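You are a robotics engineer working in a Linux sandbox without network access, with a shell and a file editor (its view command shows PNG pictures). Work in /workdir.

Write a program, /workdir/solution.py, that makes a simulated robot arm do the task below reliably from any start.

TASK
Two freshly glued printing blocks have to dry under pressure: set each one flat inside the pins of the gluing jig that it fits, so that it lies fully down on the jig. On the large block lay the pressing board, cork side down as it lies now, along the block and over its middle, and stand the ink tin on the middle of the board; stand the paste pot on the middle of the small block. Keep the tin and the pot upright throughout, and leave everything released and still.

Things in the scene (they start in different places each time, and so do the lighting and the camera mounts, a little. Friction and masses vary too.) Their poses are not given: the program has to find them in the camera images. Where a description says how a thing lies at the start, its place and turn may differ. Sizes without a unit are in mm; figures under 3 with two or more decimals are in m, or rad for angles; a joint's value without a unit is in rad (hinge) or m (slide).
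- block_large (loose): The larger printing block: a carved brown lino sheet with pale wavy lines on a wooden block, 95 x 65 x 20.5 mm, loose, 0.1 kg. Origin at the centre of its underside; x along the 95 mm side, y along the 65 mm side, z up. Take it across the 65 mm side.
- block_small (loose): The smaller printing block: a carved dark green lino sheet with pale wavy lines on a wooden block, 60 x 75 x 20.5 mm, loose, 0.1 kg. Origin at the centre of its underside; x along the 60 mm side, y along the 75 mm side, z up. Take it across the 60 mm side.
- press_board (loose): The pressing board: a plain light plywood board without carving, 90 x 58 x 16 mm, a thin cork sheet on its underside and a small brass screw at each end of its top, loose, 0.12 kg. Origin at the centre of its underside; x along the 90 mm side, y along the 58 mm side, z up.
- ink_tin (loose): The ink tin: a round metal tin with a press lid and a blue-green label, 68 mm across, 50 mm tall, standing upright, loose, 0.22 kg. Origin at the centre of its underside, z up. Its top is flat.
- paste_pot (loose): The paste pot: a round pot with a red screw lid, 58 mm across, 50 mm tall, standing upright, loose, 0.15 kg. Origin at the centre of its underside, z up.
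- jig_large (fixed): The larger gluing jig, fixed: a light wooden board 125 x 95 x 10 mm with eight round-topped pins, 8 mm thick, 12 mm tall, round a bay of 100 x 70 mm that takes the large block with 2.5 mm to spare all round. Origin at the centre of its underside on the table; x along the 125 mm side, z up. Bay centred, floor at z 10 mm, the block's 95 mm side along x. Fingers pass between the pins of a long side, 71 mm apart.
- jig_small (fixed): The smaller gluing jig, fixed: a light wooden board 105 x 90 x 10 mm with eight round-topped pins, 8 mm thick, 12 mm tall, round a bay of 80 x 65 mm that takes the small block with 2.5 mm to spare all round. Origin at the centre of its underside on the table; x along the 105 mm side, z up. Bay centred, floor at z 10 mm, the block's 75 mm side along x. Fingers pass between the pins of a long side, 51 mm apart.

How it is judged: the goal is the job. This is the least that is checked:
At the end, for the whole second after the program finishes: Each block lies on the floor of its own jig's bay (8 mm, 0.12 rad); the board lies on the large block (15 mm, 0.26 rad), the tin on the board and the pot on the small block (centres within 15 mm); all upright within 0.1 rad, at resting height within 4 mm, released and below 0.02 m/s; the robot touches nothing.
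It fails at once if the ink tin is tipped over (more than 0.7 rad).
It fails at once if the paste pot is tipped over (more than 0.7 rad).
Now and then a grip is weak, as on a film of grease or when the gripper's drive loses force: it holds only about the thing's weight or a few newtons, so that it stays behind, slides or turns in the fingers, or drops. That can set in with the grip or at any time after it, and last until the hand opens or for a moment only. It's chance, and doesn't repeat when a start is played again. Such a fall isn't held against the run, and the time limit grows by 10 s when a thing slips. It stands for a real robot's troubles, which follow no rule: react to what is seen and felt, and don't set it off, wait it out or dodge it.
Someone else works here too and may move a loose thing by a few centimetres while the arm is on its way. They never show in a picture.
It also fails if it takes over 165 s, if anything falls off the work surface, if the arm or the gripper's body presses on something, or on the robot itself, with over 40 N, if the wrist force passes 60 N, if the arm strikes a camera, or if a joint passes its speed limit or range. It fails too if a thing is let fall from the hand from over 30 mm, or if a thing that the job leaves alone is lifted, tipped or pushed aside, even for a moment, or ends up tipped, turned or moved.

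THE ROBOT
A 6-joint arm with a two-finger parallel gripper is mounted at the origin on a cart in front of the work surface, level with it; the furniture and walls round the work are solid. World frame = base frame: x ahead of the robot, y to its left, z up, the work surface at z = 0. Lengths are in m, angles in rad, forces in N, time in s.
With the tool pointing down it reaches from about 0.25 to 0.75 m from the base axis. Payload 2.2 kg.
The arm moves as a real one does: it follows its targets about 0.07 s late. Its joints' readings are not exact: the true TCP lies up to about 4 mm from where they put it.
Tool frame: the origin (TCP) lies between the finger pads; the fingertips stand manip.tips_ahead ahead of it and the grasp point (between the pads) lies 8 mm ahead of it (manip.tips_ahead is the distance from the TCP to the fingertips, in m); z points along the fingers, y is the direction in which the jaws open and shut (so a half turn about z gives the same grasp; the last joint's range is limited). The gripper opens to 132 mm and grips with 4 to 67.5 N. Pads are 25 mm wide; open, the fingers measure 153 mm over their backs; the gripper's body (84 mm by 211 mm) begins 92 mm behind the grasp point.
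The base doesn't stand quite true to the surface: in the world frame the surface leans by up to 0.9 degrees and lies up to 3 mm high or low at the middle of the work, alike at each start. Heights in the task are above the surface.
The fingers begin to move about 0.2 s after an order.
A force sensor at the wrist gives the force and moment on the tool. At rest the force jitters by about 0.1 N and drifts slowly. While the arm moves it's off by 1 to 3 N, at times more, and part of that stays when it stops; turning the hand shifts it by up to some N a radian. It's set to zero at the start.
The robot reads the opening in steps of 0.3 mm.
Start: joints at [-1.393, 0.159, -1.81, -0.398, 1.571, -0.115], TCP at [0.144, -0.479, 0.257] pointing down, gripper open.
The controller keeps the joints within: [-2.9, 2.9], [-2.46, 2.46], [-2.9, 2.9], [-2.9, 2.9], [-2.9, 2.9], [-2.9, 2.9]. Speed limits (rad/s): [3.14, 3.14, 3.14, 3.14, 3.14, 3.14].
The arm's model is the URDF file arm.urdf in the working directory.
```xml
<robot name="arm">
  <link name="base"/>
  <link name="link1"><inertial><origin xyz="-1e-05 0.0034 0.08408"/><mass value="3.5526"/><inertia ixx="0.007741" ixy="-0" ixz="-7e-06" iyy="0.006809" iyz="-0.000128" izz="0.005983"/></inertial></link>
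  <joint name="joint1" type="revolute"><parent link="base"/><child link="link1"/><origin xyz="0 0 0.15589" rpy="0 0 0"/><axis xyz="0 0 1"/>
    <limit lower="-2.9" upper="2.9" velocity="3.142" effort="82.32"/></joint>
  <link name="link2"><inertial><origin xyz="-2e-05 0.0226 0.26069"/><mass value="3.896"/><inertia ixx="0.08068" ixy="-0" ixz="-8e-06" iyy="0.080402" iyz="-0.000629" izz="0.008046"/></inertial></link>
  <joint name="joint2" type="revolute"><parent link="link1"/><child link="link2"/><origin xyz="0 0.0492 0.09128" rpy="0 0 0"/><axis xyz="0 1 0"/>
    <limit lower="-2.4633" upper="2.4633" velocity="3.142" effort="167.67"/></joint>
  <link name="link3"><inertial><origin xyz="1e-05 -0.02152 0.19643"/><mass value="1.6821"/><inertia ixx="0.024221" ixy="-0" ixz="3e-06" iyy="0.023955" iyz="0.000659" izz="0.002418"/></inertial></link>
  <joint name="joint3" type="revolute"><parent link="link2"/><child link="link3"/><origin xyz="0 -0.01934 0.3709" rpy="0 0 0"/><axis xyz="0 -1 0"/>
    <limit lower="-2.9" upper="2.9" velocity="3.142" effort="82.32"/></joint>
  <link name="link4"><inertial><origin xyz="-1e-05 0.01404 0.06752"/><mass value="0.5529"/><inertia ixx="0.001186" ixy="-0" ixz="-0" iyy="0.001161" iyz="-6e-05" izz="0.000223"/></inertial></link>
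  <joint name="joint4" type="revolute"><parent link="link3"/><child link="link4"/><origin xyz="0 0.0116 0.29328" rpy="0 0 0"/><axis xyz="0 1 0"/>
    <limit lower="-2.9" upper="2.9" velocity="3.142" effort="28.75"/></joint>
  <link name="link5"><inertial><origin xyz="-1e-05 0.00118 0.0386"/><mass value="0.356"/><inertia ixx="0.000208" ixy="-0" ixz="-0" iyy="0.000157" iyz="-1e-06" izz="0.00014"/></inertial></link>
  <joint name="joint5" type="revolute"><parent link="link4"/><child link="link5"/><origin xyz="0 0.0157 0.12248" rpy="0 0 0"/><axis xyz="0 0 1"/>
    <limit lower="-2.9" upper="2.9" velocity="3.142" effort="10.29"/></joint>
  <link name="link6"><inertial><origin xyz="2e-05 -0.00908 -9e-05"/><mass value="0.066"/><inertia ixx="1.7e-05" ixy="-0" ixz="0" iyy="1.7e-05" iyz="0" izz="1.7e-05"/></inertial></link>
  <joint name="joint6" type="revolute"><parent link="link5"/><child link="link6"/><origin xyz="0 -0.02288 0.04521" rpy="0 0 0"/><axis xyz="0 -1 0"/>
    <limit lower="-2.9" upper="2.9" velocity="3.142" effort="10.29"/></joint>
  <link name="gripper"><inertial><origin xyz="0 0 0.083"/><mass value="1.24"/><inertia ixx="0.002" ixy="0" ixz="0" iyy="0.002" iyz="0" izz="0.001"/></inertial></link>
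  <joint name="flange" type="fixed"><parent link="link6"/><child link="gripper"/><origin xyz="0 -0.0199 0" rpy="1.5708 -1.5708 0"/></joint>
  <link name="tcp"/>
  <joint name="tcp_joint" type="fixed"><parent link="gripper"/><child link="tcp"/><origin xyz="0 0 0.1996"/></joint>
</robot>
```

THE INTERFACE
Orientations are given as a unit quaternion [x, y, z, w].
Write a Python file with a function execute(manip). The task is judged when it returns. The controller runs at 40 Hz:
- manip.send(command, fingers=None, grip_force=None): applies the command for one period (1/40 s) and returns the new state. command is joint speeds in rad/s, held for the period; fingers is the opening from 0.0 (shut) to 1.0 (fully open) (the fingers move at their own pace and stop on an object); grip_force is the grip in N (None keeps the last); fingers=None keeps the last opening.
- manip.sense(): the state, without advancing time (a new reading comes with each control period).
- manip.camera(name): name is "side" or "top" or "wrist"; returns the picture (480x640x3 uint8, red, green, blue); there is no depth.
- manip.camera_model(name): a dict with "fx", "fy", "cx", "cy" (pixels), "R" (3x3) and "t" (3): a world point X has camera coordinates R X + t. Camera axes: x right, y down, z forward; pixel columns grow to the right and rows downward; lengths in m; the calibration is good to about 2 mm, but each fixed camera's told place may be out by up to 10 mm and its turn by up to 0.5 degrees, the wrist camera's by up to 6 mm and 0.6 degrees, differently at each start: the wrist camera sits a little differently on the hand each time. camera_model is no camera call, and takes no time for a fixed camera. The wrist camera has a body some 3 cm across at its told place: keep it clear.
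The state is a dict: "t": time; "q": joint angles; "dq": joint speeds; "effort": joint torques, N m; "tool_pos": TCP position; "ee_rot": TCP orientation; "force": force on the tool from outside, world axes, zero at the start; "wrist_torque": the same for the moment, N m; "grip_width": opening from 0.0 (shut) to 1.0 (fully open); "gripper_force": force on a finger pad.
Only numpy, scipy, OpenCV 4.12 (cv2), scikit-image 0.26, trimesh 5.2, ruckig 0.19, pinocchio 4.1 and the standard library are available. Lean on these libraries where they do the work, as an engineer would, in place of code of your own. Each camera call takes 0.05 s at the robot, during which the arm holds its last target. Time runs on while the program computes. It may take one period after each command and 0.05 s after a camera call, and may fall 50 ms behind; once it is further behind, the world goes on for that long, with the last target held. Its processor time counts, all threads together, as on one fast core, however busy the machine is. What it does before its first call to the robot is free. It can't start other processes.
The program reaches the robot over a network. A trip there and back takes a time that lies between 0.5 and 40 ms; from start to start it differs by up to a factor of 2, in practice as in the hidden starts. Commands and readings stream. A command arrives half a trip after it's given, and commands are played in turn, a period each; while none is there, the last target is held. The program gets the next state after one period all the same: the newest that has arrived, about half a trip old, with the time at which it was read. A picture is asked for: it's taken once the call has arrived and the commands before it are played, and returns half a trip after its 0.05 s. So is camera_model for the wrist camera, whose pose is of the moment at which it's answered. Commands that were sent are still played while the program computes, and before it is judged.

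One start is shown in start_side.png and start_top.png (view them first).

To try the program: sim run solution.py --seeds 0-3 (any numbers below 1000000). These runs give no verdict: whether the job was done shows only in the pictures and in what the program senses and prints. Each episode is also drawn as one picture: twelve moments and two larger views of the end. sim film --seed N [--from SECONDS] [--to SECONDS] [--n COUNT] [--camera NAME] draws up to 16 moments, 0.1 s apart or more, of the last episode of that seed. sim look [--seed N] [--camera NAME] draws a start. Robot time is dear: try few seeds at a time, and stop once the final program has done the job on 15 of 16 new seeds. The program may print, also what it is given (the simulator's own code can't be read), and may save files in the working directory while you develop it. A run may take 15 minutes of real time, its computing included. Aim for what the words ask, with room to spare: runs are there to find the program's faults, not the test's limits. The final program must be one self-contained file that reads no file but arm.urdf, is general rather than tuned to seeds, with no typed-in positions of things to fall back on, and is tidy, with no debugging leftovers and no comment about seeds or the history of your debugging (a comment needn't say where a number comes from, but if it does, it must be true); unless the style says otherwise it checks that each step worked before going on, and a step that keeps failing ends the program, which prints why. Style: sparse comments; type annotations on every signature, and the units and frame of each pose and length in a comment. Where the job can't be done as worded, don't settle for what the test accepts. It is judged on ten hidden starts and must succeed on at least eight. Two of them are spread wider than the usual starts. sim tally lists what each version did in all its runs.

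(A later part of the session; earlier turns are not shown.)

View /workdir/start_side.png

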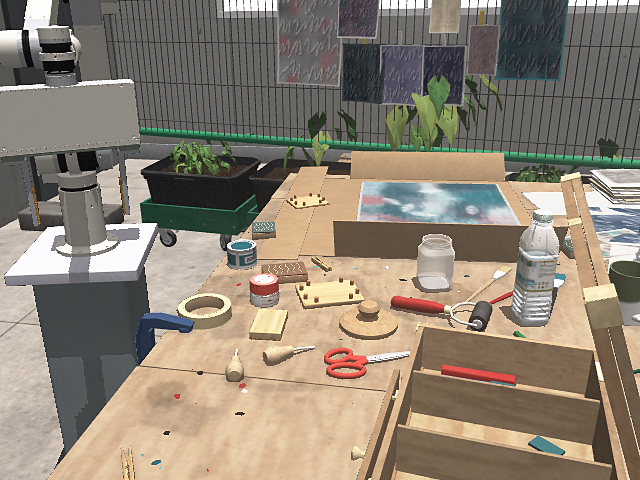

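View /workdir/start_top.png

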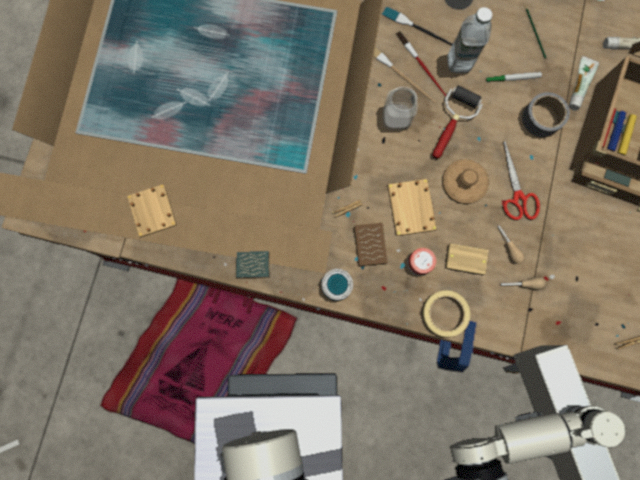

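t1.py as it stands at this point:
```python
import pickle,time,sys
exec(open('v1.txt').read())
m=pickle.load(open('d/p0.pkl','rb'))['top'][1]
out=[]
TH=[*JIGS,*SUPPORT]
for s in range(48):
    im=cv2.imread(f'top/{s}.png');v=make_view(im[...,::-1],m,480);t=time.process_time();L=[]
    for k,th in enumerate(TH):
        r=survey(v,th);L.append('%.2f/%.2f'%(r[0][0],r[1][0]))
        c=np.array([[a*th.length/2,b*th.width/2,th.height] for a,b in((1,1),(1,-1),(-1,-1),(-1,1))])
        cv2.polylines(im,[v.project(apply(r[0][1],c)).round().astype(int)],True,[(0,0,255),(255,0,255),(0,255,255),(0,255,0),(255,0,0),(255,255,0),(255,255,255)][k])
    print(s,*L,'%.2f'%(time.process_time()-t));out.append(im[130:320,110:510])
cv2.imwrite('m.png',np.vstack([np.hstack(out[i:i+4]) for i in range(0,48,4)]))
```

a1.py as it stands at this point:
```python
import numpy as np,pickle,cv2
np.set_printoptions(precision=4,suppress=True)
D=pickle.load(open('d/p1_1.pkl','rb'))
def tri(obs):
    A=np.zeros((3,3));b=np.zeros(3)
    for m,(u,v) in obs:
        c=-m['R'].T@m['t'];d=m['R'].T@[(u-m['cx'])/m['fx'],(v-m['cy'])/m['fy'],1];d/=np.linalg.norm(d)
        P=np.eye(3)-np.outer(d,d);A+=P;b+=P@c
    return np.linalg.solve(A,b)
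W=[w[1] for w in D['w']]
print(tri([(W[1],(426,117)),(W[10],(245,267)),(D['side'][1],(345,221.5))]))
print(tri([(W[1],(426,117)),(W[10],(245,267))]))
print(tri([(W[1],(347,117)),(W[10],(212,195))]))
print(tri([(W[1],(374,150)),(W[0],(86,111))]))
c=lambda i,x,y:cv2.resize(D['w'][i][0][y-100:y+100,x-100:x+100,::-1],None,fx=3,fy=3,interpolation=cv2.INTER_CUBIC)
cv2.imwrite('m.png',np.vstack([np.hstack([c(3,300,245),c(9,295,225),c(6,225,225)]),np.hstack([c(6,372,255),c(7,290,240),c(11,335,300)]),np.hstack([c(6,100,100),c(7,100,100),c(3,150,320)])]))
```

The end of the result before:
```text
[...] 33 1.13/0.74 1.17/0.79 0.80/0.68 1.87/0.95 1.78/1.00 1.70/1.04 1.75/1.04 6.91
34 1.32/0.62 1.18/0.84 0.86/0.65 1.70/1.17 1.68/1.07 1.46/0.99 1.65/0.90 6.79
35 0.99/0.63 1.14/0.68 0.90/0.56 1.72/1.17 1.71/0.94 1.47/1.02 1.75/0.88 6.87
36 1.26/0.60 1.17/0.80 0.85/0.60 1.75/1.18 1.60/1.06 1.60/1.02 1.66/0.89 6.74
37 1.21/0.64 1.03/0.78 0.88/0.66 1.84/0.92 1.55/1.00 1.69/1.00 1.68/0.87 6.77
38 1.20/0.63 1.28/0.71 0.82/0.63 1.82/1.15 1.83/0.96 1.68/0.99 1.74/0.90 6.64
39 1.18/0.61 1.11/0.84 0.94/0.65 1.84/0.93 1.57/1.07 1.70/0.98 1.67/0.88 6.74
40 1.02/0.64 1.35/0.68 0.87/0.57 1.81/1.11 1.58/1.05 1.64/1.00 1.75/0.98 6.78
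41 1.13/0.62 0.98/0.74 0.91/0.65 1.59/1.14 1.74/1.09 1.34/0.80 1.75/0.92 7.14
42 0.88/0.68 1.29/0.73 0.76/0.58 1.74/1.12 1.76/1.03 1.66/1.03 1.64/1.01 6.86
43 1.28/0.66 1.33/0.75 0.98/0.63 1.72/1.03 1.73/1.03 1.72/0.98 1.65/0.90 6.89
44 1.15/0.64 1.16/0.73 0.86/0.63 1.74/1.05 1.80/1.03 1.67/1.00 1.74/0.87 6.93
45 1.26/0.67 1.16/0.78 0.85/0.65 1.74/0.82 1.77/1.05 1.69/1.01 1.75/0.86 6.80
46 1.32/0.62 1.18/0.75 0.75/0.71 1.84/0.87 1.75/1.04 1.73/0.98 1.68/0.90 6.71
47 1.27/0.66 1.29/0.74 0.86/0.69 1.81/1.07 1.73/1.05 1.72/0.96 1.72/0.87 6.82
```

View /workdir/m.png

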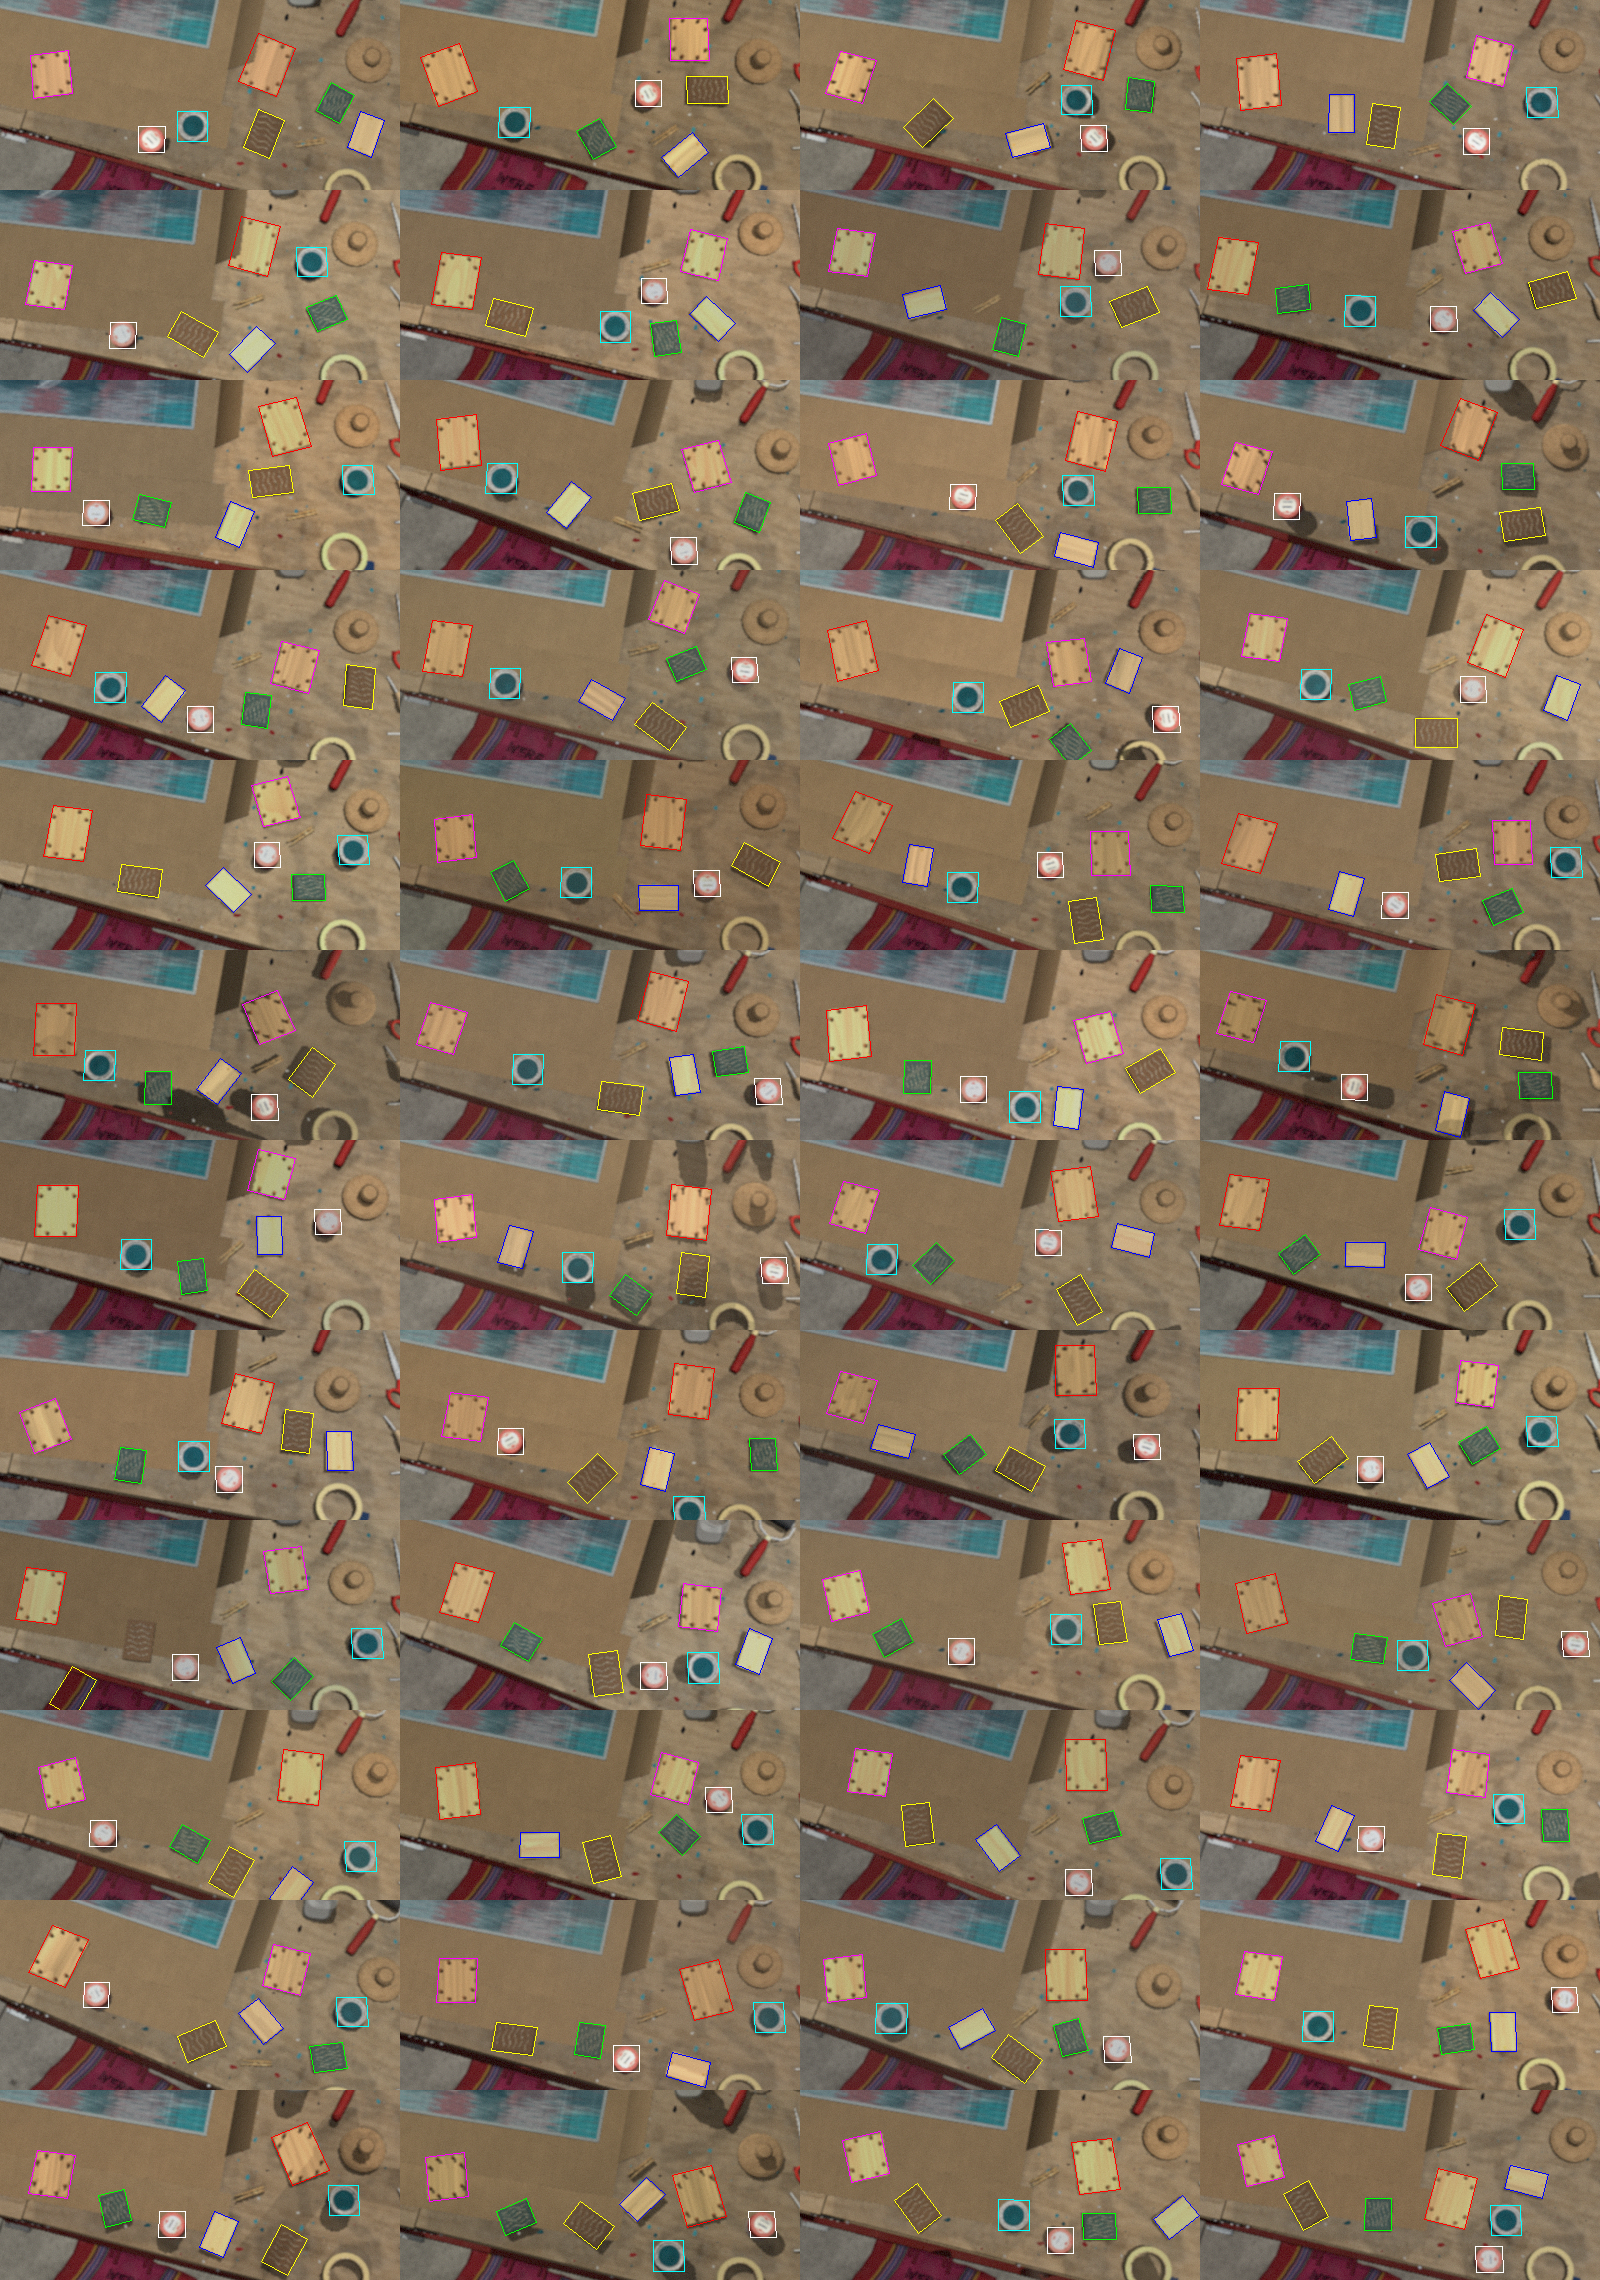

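```bash
cd /workdir; python - <<'E'
s=open('v1.txt').read()
s=s.replace("""    return np.clip(3 * cv2.blur(lines, (2 * span, 2 * span)) - 0.4, 0, 1) * np.clip((red - 0.1) / 0.08, 0, 1)""",
"""    brown = np.clip((red - 0.08) / 0.08, 0, 1) * np.clip((0.55 - red) / 0.1, 0, 1)
    return np.clip(5 * cv2.blur(lines, (2 * span, 2 * span)) - 0.5, 0, 1) * brown""")
s=s.replace("""    scores = np.array([cv2.matchTemplate(features, template(thing, yaw, cell), cv2.TM_CCORR) for yaw in yaws])
""","""    size = [fft.next_fast_len(n, real=True) for n in gx.shape]
    spectrum = fft.rfft2(features.transpose(2, 0, 1), size)
    scores = np.array([fft.irfft2((spectrum * fft.rfft2(template(thing, yaw, cell), size).conj()).sum(axis=0), size)
                       for yaw in yaws])[:, :len(ys) - 2 * half, :len(xs) - 2 * half]
""")
s=s.replace("np.dstack([rim * np.cos(2 * normal), rim * np.sin(2 * normal), cue]).astype(np.float32)","np.array([rim * np.cos(2 * normal), rim * np.sin(2 * normal), cue], np.float32)")
s=s.replace("from scipy.ndimage","from scipy import fft\nfrom scipy.ndimage")
s+='''

@dataclass(frozen=True)
class Edges:
    """Model edge points and where a picture shows them."""

    points: Array  # m, thing's frame
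    pixels: Array
    normals: Array  # unit, in the picture
    expected: int  # model points that lie within the picture

    def misfit(self, view: View, pose: Array) -> Array:
        """Distances (px) of the model's edges, at pose, from the seen ones."""
        return ((view.project(apply(pose, self.points)) - self.pixels) * self.normals).sum(axis=1)

    def share(self, view: View, pose: Array) -> float:
        """Share of the visible model that the picture confirms."""
        return float((abs(self.misfit(view, pose)) < 1.0).sum() / max(self.expected, 30))


def circle(count: int) -> Array:
    angles = np.arange(count) * 2 * np.pi / count
    return np.column_stack([np.cos(angles), np.sin(angles), np.zeros(count)])


def outline(thing: Thing, eye: Array) -> tuple[Array, Array, Array]:
    """Edge points (m, own frame) seen from eye (m, own frame), their outward normals, and
    whether the picture brightens (1) or darkens (-1) outwards, or may do either (0)."""
    top = np.array([0, 0, thing.height])
    parts = []
    if thing.round:
        ring = circle(60)
        parts.append((top + thing.radius * ring, ring, 0))
        parts.append((top + (TIN_DISC if thing is TIN else POT_LABEL) * ring, ring, 1 if thing is TIN else -1))
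    else:
        half = np.array([thing.length, thing.width, 0]) / 2
        for normal in circle(4).round():
            along = np.cross([0, 0, 1], normal)
            end = abs(along @ half) - 0.003
            points = top + half * normal + np.outer(np.linspace(-end, end, int(end / 0.001)), along)
            parts.append((points, np.tile(normal, (len(points), 1)), -1 if thing.look in ("pins", "pale") else 0))
    for x, y in pin_places(thing):
        ring = circle(12)
        points = top + [x, y, 0] + PIN_RADIUS * ring
        points[ring @ (eye - [x, y, 0]) < 0, 2] += PIN_HEIGHT - PIN_RADIUS
        parts.append((points, ring, 1))
    return (np.vstack([p[0] for p in parts]), np.vstack([p[1] for p in parts]),
            np.concatenate([np.full(len(p[0]), p[2]) for p in parts]))


def find_edges(view: View, thing: Thing, pose: Array, span: float) -> Edges:
    """Look for the thing's edges within span px of where pose puts them."""
    points, normals, sense = outline(thing, apply(np.linalg.inv(pose), view.pose[:3, 3]))
    pixels = view.project(apply(pose, points))
    along = view.project(apply(pose, points + 1e-4 * np.cross([0, 0, 1], normals))) - pixels
    along /= np.linalg.norm(along, axis=1, keepdims=True)
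    across = np.column_stack([-along[:, 1], along[:, 0]])
    shown = view.shows(pixels, 2.0)

    step = 0.25
    shifts = np.arange(-span - 2, span + 2 + step, step)
    rays = pixels[:, None] + shifts[:, None] * across[:, None]
    profile = np.mean([view.sample(rays + k * along[:, None]) for k in (-1, 0, 1)], axis=0)
    slope = gaussian_filter1d(profile, 0.5 / step, axis=1, order=1) / step
    change = slope / profile.mean(axis=1, keepdims=True)
    strength = np.linalg.norm(colour_change(change), axis=2)
    strength *= sense[:, None] * change.sum(axis=2) >= 0
    peak = (strength > np.roll(strength, 1, 1)) & (strength >= np.roll(strength, -1, 1))
    peak &= (strength > 0.012) & (abs(shifts) <= span)
    merit = peak * strength / (strength + 0.05) * np.exp(-0.5 * (shifts / span) ** 2)
    keep = shown & peak.any(axis=1)
    found = rays[np.arange(len(rays)), merit.argmax(axis=1)]
    return Edges(points[keep], found[keep], across[keep], int(shown.sum()))


def solve(misfit: Callable[[Array], Array], spread: Array, start: Array, scale: float) -> Array:
    """Robust fit of parameters that are a priori zero within spread; misfits and scale in px."""
    def residuals(x: Array) -> Array:
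        r = misfit(x * spread) / scale
        return np.concatenate([0.4 * np.sign(r) * np.sqrt(np.log1p(r * r)), x])

    return least_squares(residuals, start / spread, method="lm", diff_step=1e-4, ftol=1e-4, xtol=1e-4).x * spread


def refine(view: View, thing: Thing, guess: Array, spread: ArrayLike) -> tuple[float, Array]:
    """Fit the edges; spread is the guess's doubt in its own frame (3 x m, 3 x rad). Gives (share, pose)."""
    delta = np.zeros(6)
    for span in (6.0, 3.0, 2.0):
        edges = find_edges(view, thing, guess @ offset(delta), span)
        delta = solve(lambda d: edges.misfit(view, guess @ offset(d)), np.asarray(spread), delta, span / 4)
    pose = guess @ offset(delta)
    return edges.share(view, pose), pose


def calibrate(views: list[tuple[Thing, View, Array]], mount: Array) -> tuple[Array, dict[Thing, Array]]:
    """Fit the camera's mount (TCP frame) and the jigs' poses to wrist views, each with its own fit of a jig."""
    guesses = {jig: pose for jig, _, pose in views}
    edges = [find_edges(view, jig, pose, 2.0) for jig, view, pose in views]
    spread = np.array([0.004] * 3 + [0.008] * 3 + [0.02, 0.02, 0.02, 0.008, 0.008, 0.1] * len(guesses))

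    def unpack(x: Array) -> tuple[Array, dict[Thing, Array]]:
        deltas = x.reshape(-1, 6)
        return mount @ offset(deltas[0]), {j: p @ offset(d) for (j, p), d in zip(guesses.items(), deltas[1:])}

    def misfit(x: Array) -> Array:
        camera, poses = unpack(x)
        return np.concatenate([e.misfit(replace(view, pose=view.hand @ camera), poses[jig])
                               for e, (jig, view, _) in zip(edges, views)])

    x = np.zeros(len(spread))
    for scale in (5.0, 0.6):
        x = solve(misfit, spread, x, scale)
    return unpack(x)
'''
s=s.replace("for sx in (-1, 1) for sy in (-1, 1)])","for sx in (-1, 1) for sy in (-1, 1)]).reshape(-1, 2)")
open('v1.txt','w').write(s)
E
python t1.py | awk '{print $1,$4,$NF}' | tr '\n' ';'
cat > t2.py <<'E'
import pickle,time,sys
exec(open('v1.txt').read())
np.set_printoptions(precision=4,suppress=True)
D=pickle.load(open('d/p1_1.pkl','rb'))
top=make_view(*D['top'],480)
V=[]
for im,m,s in D['w']:
    H=np.eye(4);H[:3,:3]=Rotation.from_quat(s['ee_rot']).as_matrix();H[:3,3]=s['tool_pos']
    V.append(replace(make_view(im,m,370),hand=H))
out=[];cal=[]
def draw(v,th,p):
    g=np.arange(-.075,.075,.00033);gx,gy=np.meshgrid(g,g)
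    o=np.clip(v.sample(v.project(apply(p,np.dstack([gx,gy,gx*0+th.height]))))*1.3,0,255).astype('u1')[...,::-1].copy()
    for q in outline(th,apply(np.linalg.inv(p),v.pose[:3,3]))[0]:
        e=apply(np.linalg.inv(p),v.pose[:3,3]);q=e+(q-e)*(th.height-e[2])/(q[2]-e[2])
        cv2.circle(o,tuple(((q[:2]+.075)/.00033).round().astype(int)),1,(0,255,0),-1)
    out.append(o)
for th,idx in ((JIG_SMALL,(2,3,4,5)),(JIG_LARGE,(0,8,9,10)),(BLOCK_LARGE,(0,7,8)),(BLOCK_SMALL,(0,9,11)),(BOARD,(0,11)),(TIN,(1,6)),(POT,(6,6))):
    g=survey(top,th)[0][1];print(th.name,g[:3,3])
    for i in idx:
        t=time.process_time()
        sc,p=search(V[i],th,g[:3,3],(.05,.05),.0015,yaw_of(g)+np.arange(-.3,.3,.05))[0];t1=time.process_time()
        sh,p=refine(V[i],th,p,[.01,.01,.01,.001,.001,.1]);print(i,round(sc,2),round(sh,2),p[:3,3],round(yaw_of(p),4),t1-t,time.process_time()-t1);draw(V[i],th,p)
        if th.pins:cal.append((th,V[i],p))
mount=np.linalg.inv(V[0].hand)@V[0].pose
t=time.process_time();c,P=calibrate(cal,mount);print(time.process_time()-t,c[:3,3]-mount[:3,3],pin.log3(mount[:3,:3].T@c[:3,:3]),P)
for th,v,p in cal:
    sh,p=refine(replace(v,pose=v.hand@c),th,P[th],[.01,.01,.01,.001,.001,.1]);print(sh,p[:3,3]-P[th][:3,3],yaw_of(p)-yaw_of(P[th]))
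cv2.imwrite('m.png',np.vstack([np.hstack(out[i:i+4]) for i in range(0,20,4)]))
E
python t2.py
```

View /workdir/m.png

```text
0 1.13/0.68 0.89;1 1.19/0.63 0.55;2 0.99/0.64 0.55;3 1.19/0.69 0.75;4 0.94/0.68 0.54;5 1.06/0.66 0.57;6 0.99/0.68 0.54;7 1.13/0.68 0.59;8 1.10/0.63 0.59;9 1.09/0.64 0.60;10 1.03/0.61 0.58;11 1.12/0.60 0.54;12 1.14/0.64 0.54;13 0.90/0.64 0.54;14 1.07/0.65 0.54;15 1.04/0.63 0.56;16 1.02/0.62 0.56;17 1.03/0.64 0.54;18 1.13/0.61 0.57;19 1.18/0.63 0.53;20 0.81/0.67 0.56;21 0.98/0.60 0.53;22 1.12/0.69 0.57;23 1.23/0.68 0.54;24 0.95/0.68 0.58;25 0.92/0.56 0.54;26 1.07/0.63 0.56;27 1.10/0.66 0.55;28 1.14/0.73 0.56;29 1.08/0.69 0.56;30 0.92/0.59 0.58;31 0.91/0.66 0.56;32 0.88/0.71 0.61;33 1.05/0.68 0.56;34 1.04/0.65 0.68;35 1.13/0.62 0.59;36 1.00/0.66 0.59;37 1.12/0.66 0.57;38 1.06/0.66 0.57;39 1.19/0.65 0.52;40 1.08/0.61 0.54;41 1.12/0.67 0.53;42 0.91/0.61 0.56;43 1.24/0.65 0.53;44 1.11/0.70 0.53;45 1.07/0.64 0.52;46 0.98/0.69 0.53;47 1.09/0.68 0.52;small jig [0.602 0.276 0.   ]
2 1.35 0.74 [ 0.5885  0.2756 -0.0113] 0.165 0.04373090599999996 0.025632219999999872
3 1.32 0.64 [ 0.5882  0.2731 -0.0085] 0.1632 0.022120095999999867 0.026312146000000203
4 1.29 0.68 [ 0.5913  0.2796 -0.0092] 0.1671 0.020828493000000003 0.024531670000000005
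5 1.41 0.64 [ 0.597   0.2791 -0.0109] 0.1652 0.020886112999999984 0.025147861999999854
large jig [ 0.626 -0.228  0.   ]
0 1.26 0.75 [ 0.6143 -0.2225 -0.0061] 2.8043 0.052202658999999985 0.021874072999999772
8 1.47 0.75 [ 0.6208 -0.2221 -0.0024] 2.8089 0.02455663699999988 0.023404617000000183
9 1.37 0.76 [ 0.6154 -0.2232 -0.0022] 2.8098 0.02403158800000016 0.023463022000000056
10 1.06 0.55 [ 0.6151 -0.2289 -0.0036] 2.8101 0.02340169999999997 0.022915953000000044
large block [ 0.461 -0.216  0.   ]
0 1.14 0.95 [ 0.4498 -0.2125 -0.0064] 2.6968 0.027689875000000086 0.01706522399999999
7 1.25 0.98 [ 0.4597 -0.212  -0.0032] 2.6982 0.018439612000000327 0.017482095999999725
8 1.18 0.95 [ 0.4582 -0.2128 -0.0037] 2.6979 0.018970571000000103 0.017083442000000115
small block [ 0.533 -0.381  0.   ]
0 1.74 0.89 [ 0.5231 -0.3814 -0.0013] 2.6408 0.021230672000000173 0.018410357000000044
9 1.69 0.99 [ 0.5241 -0.3802 -0.004 ] 2.641 0.014926492000000291 0.016997952999999733
11 1.7 0.91 [ 0.5247 -0.3835 -0.002 ] 2.6416 0.01492376300000009 0.02120475200000005
pressing board [ 0.461 -0.45   0.   ]
0 0.6 0.31 [ 0.4143 -0.4967 -0.0011] 2.8823 0.024363911000000016 0.026271855000000066
11 0.7 0.54 [ 0.444  -0.4992  0.0059] 2.6257 0.01657415399999973 0.018532915000000205
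ink tin [ 0.473 -0.054  0.   ]
1 1.78 0.93 [ 0.4638 -0.0586  0.0005] -0.0 0.006953623999999881 0.013861349999999995
6 1.73 0.95 [ 0.469  -0.0532  0.0001] 0.0 0.006641641000000309 0.01553732299999977
paste pot [0.443 0.036 0.   ]
6 1.65 0.78 [ 0.4381  0.0407 -0.0072] 0.0 0.0064521209999997 0.017381138000000185
6 1.65 0.78 [ 0.4381  0.0407 -0.0072] 0.0 0.006355591999999799 0.01754892099999994
0.15211984299999992 [ 0.0063 -0.0036 -0.0002] [-0.0061  0.0065  0.0102] {Thing(name='small jig', length=0.105, width=0.09, height=0.01, look='pins', pins=((0.044, 0.0185), (0.0295, 0.0365))): array([[ 0.9882, -0.1532, -0.0034,  0.5931],
       [ 0.1532,  0.9882,  0.0084,  0.2749],
       [ 0.0021, -0.0089,  1.    , -0.0083],
       [ 0.    ,  0.    ,  0.    ,  1.    ]]), Thing(name='large jig', length=0.125, width=0.095, height=0.01, look='pins', pins=((0.054, 0.021), (0.0395, 0.039))): array([[-0.9426, -0.3339,  0.002 ,  0.6185],
       [ 0.3339, -0.9426,  0.0025, -0.226 ],
       [ 0.0011,  0.003 ,  1.    , -0.0028],
       [ 0.    ,  0.    ,  0.    ,  1.    ]])}
0.7463768115942029 [-0.0002  0.0006 -0.0037] 0.0006619341251897504
0.5797101449275363 [-0.0002 -0.0001 -0.0007] -0.0020519648492574594
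0.677536231884058 [0.     0.0002 0.0001] 0.0017267581866022008
0.6557971014492754 [ 0.001   0.0002 -0.0015] 0.0022753541684382705
0.7351778656126482 [ 0.0011  0.0029 -0.0058] -0.005219459373162039
0.7715231788079471 [-0.0006 -0.      0.0012] -0.00099084400245264
0.7549668874172185 [ 0.0003 -0.0006  0.0011] -0.0007246951401542745
0.5662251655629139 [-0.0001  0.0001 -0.0002] -9.69039645526415e-05
```

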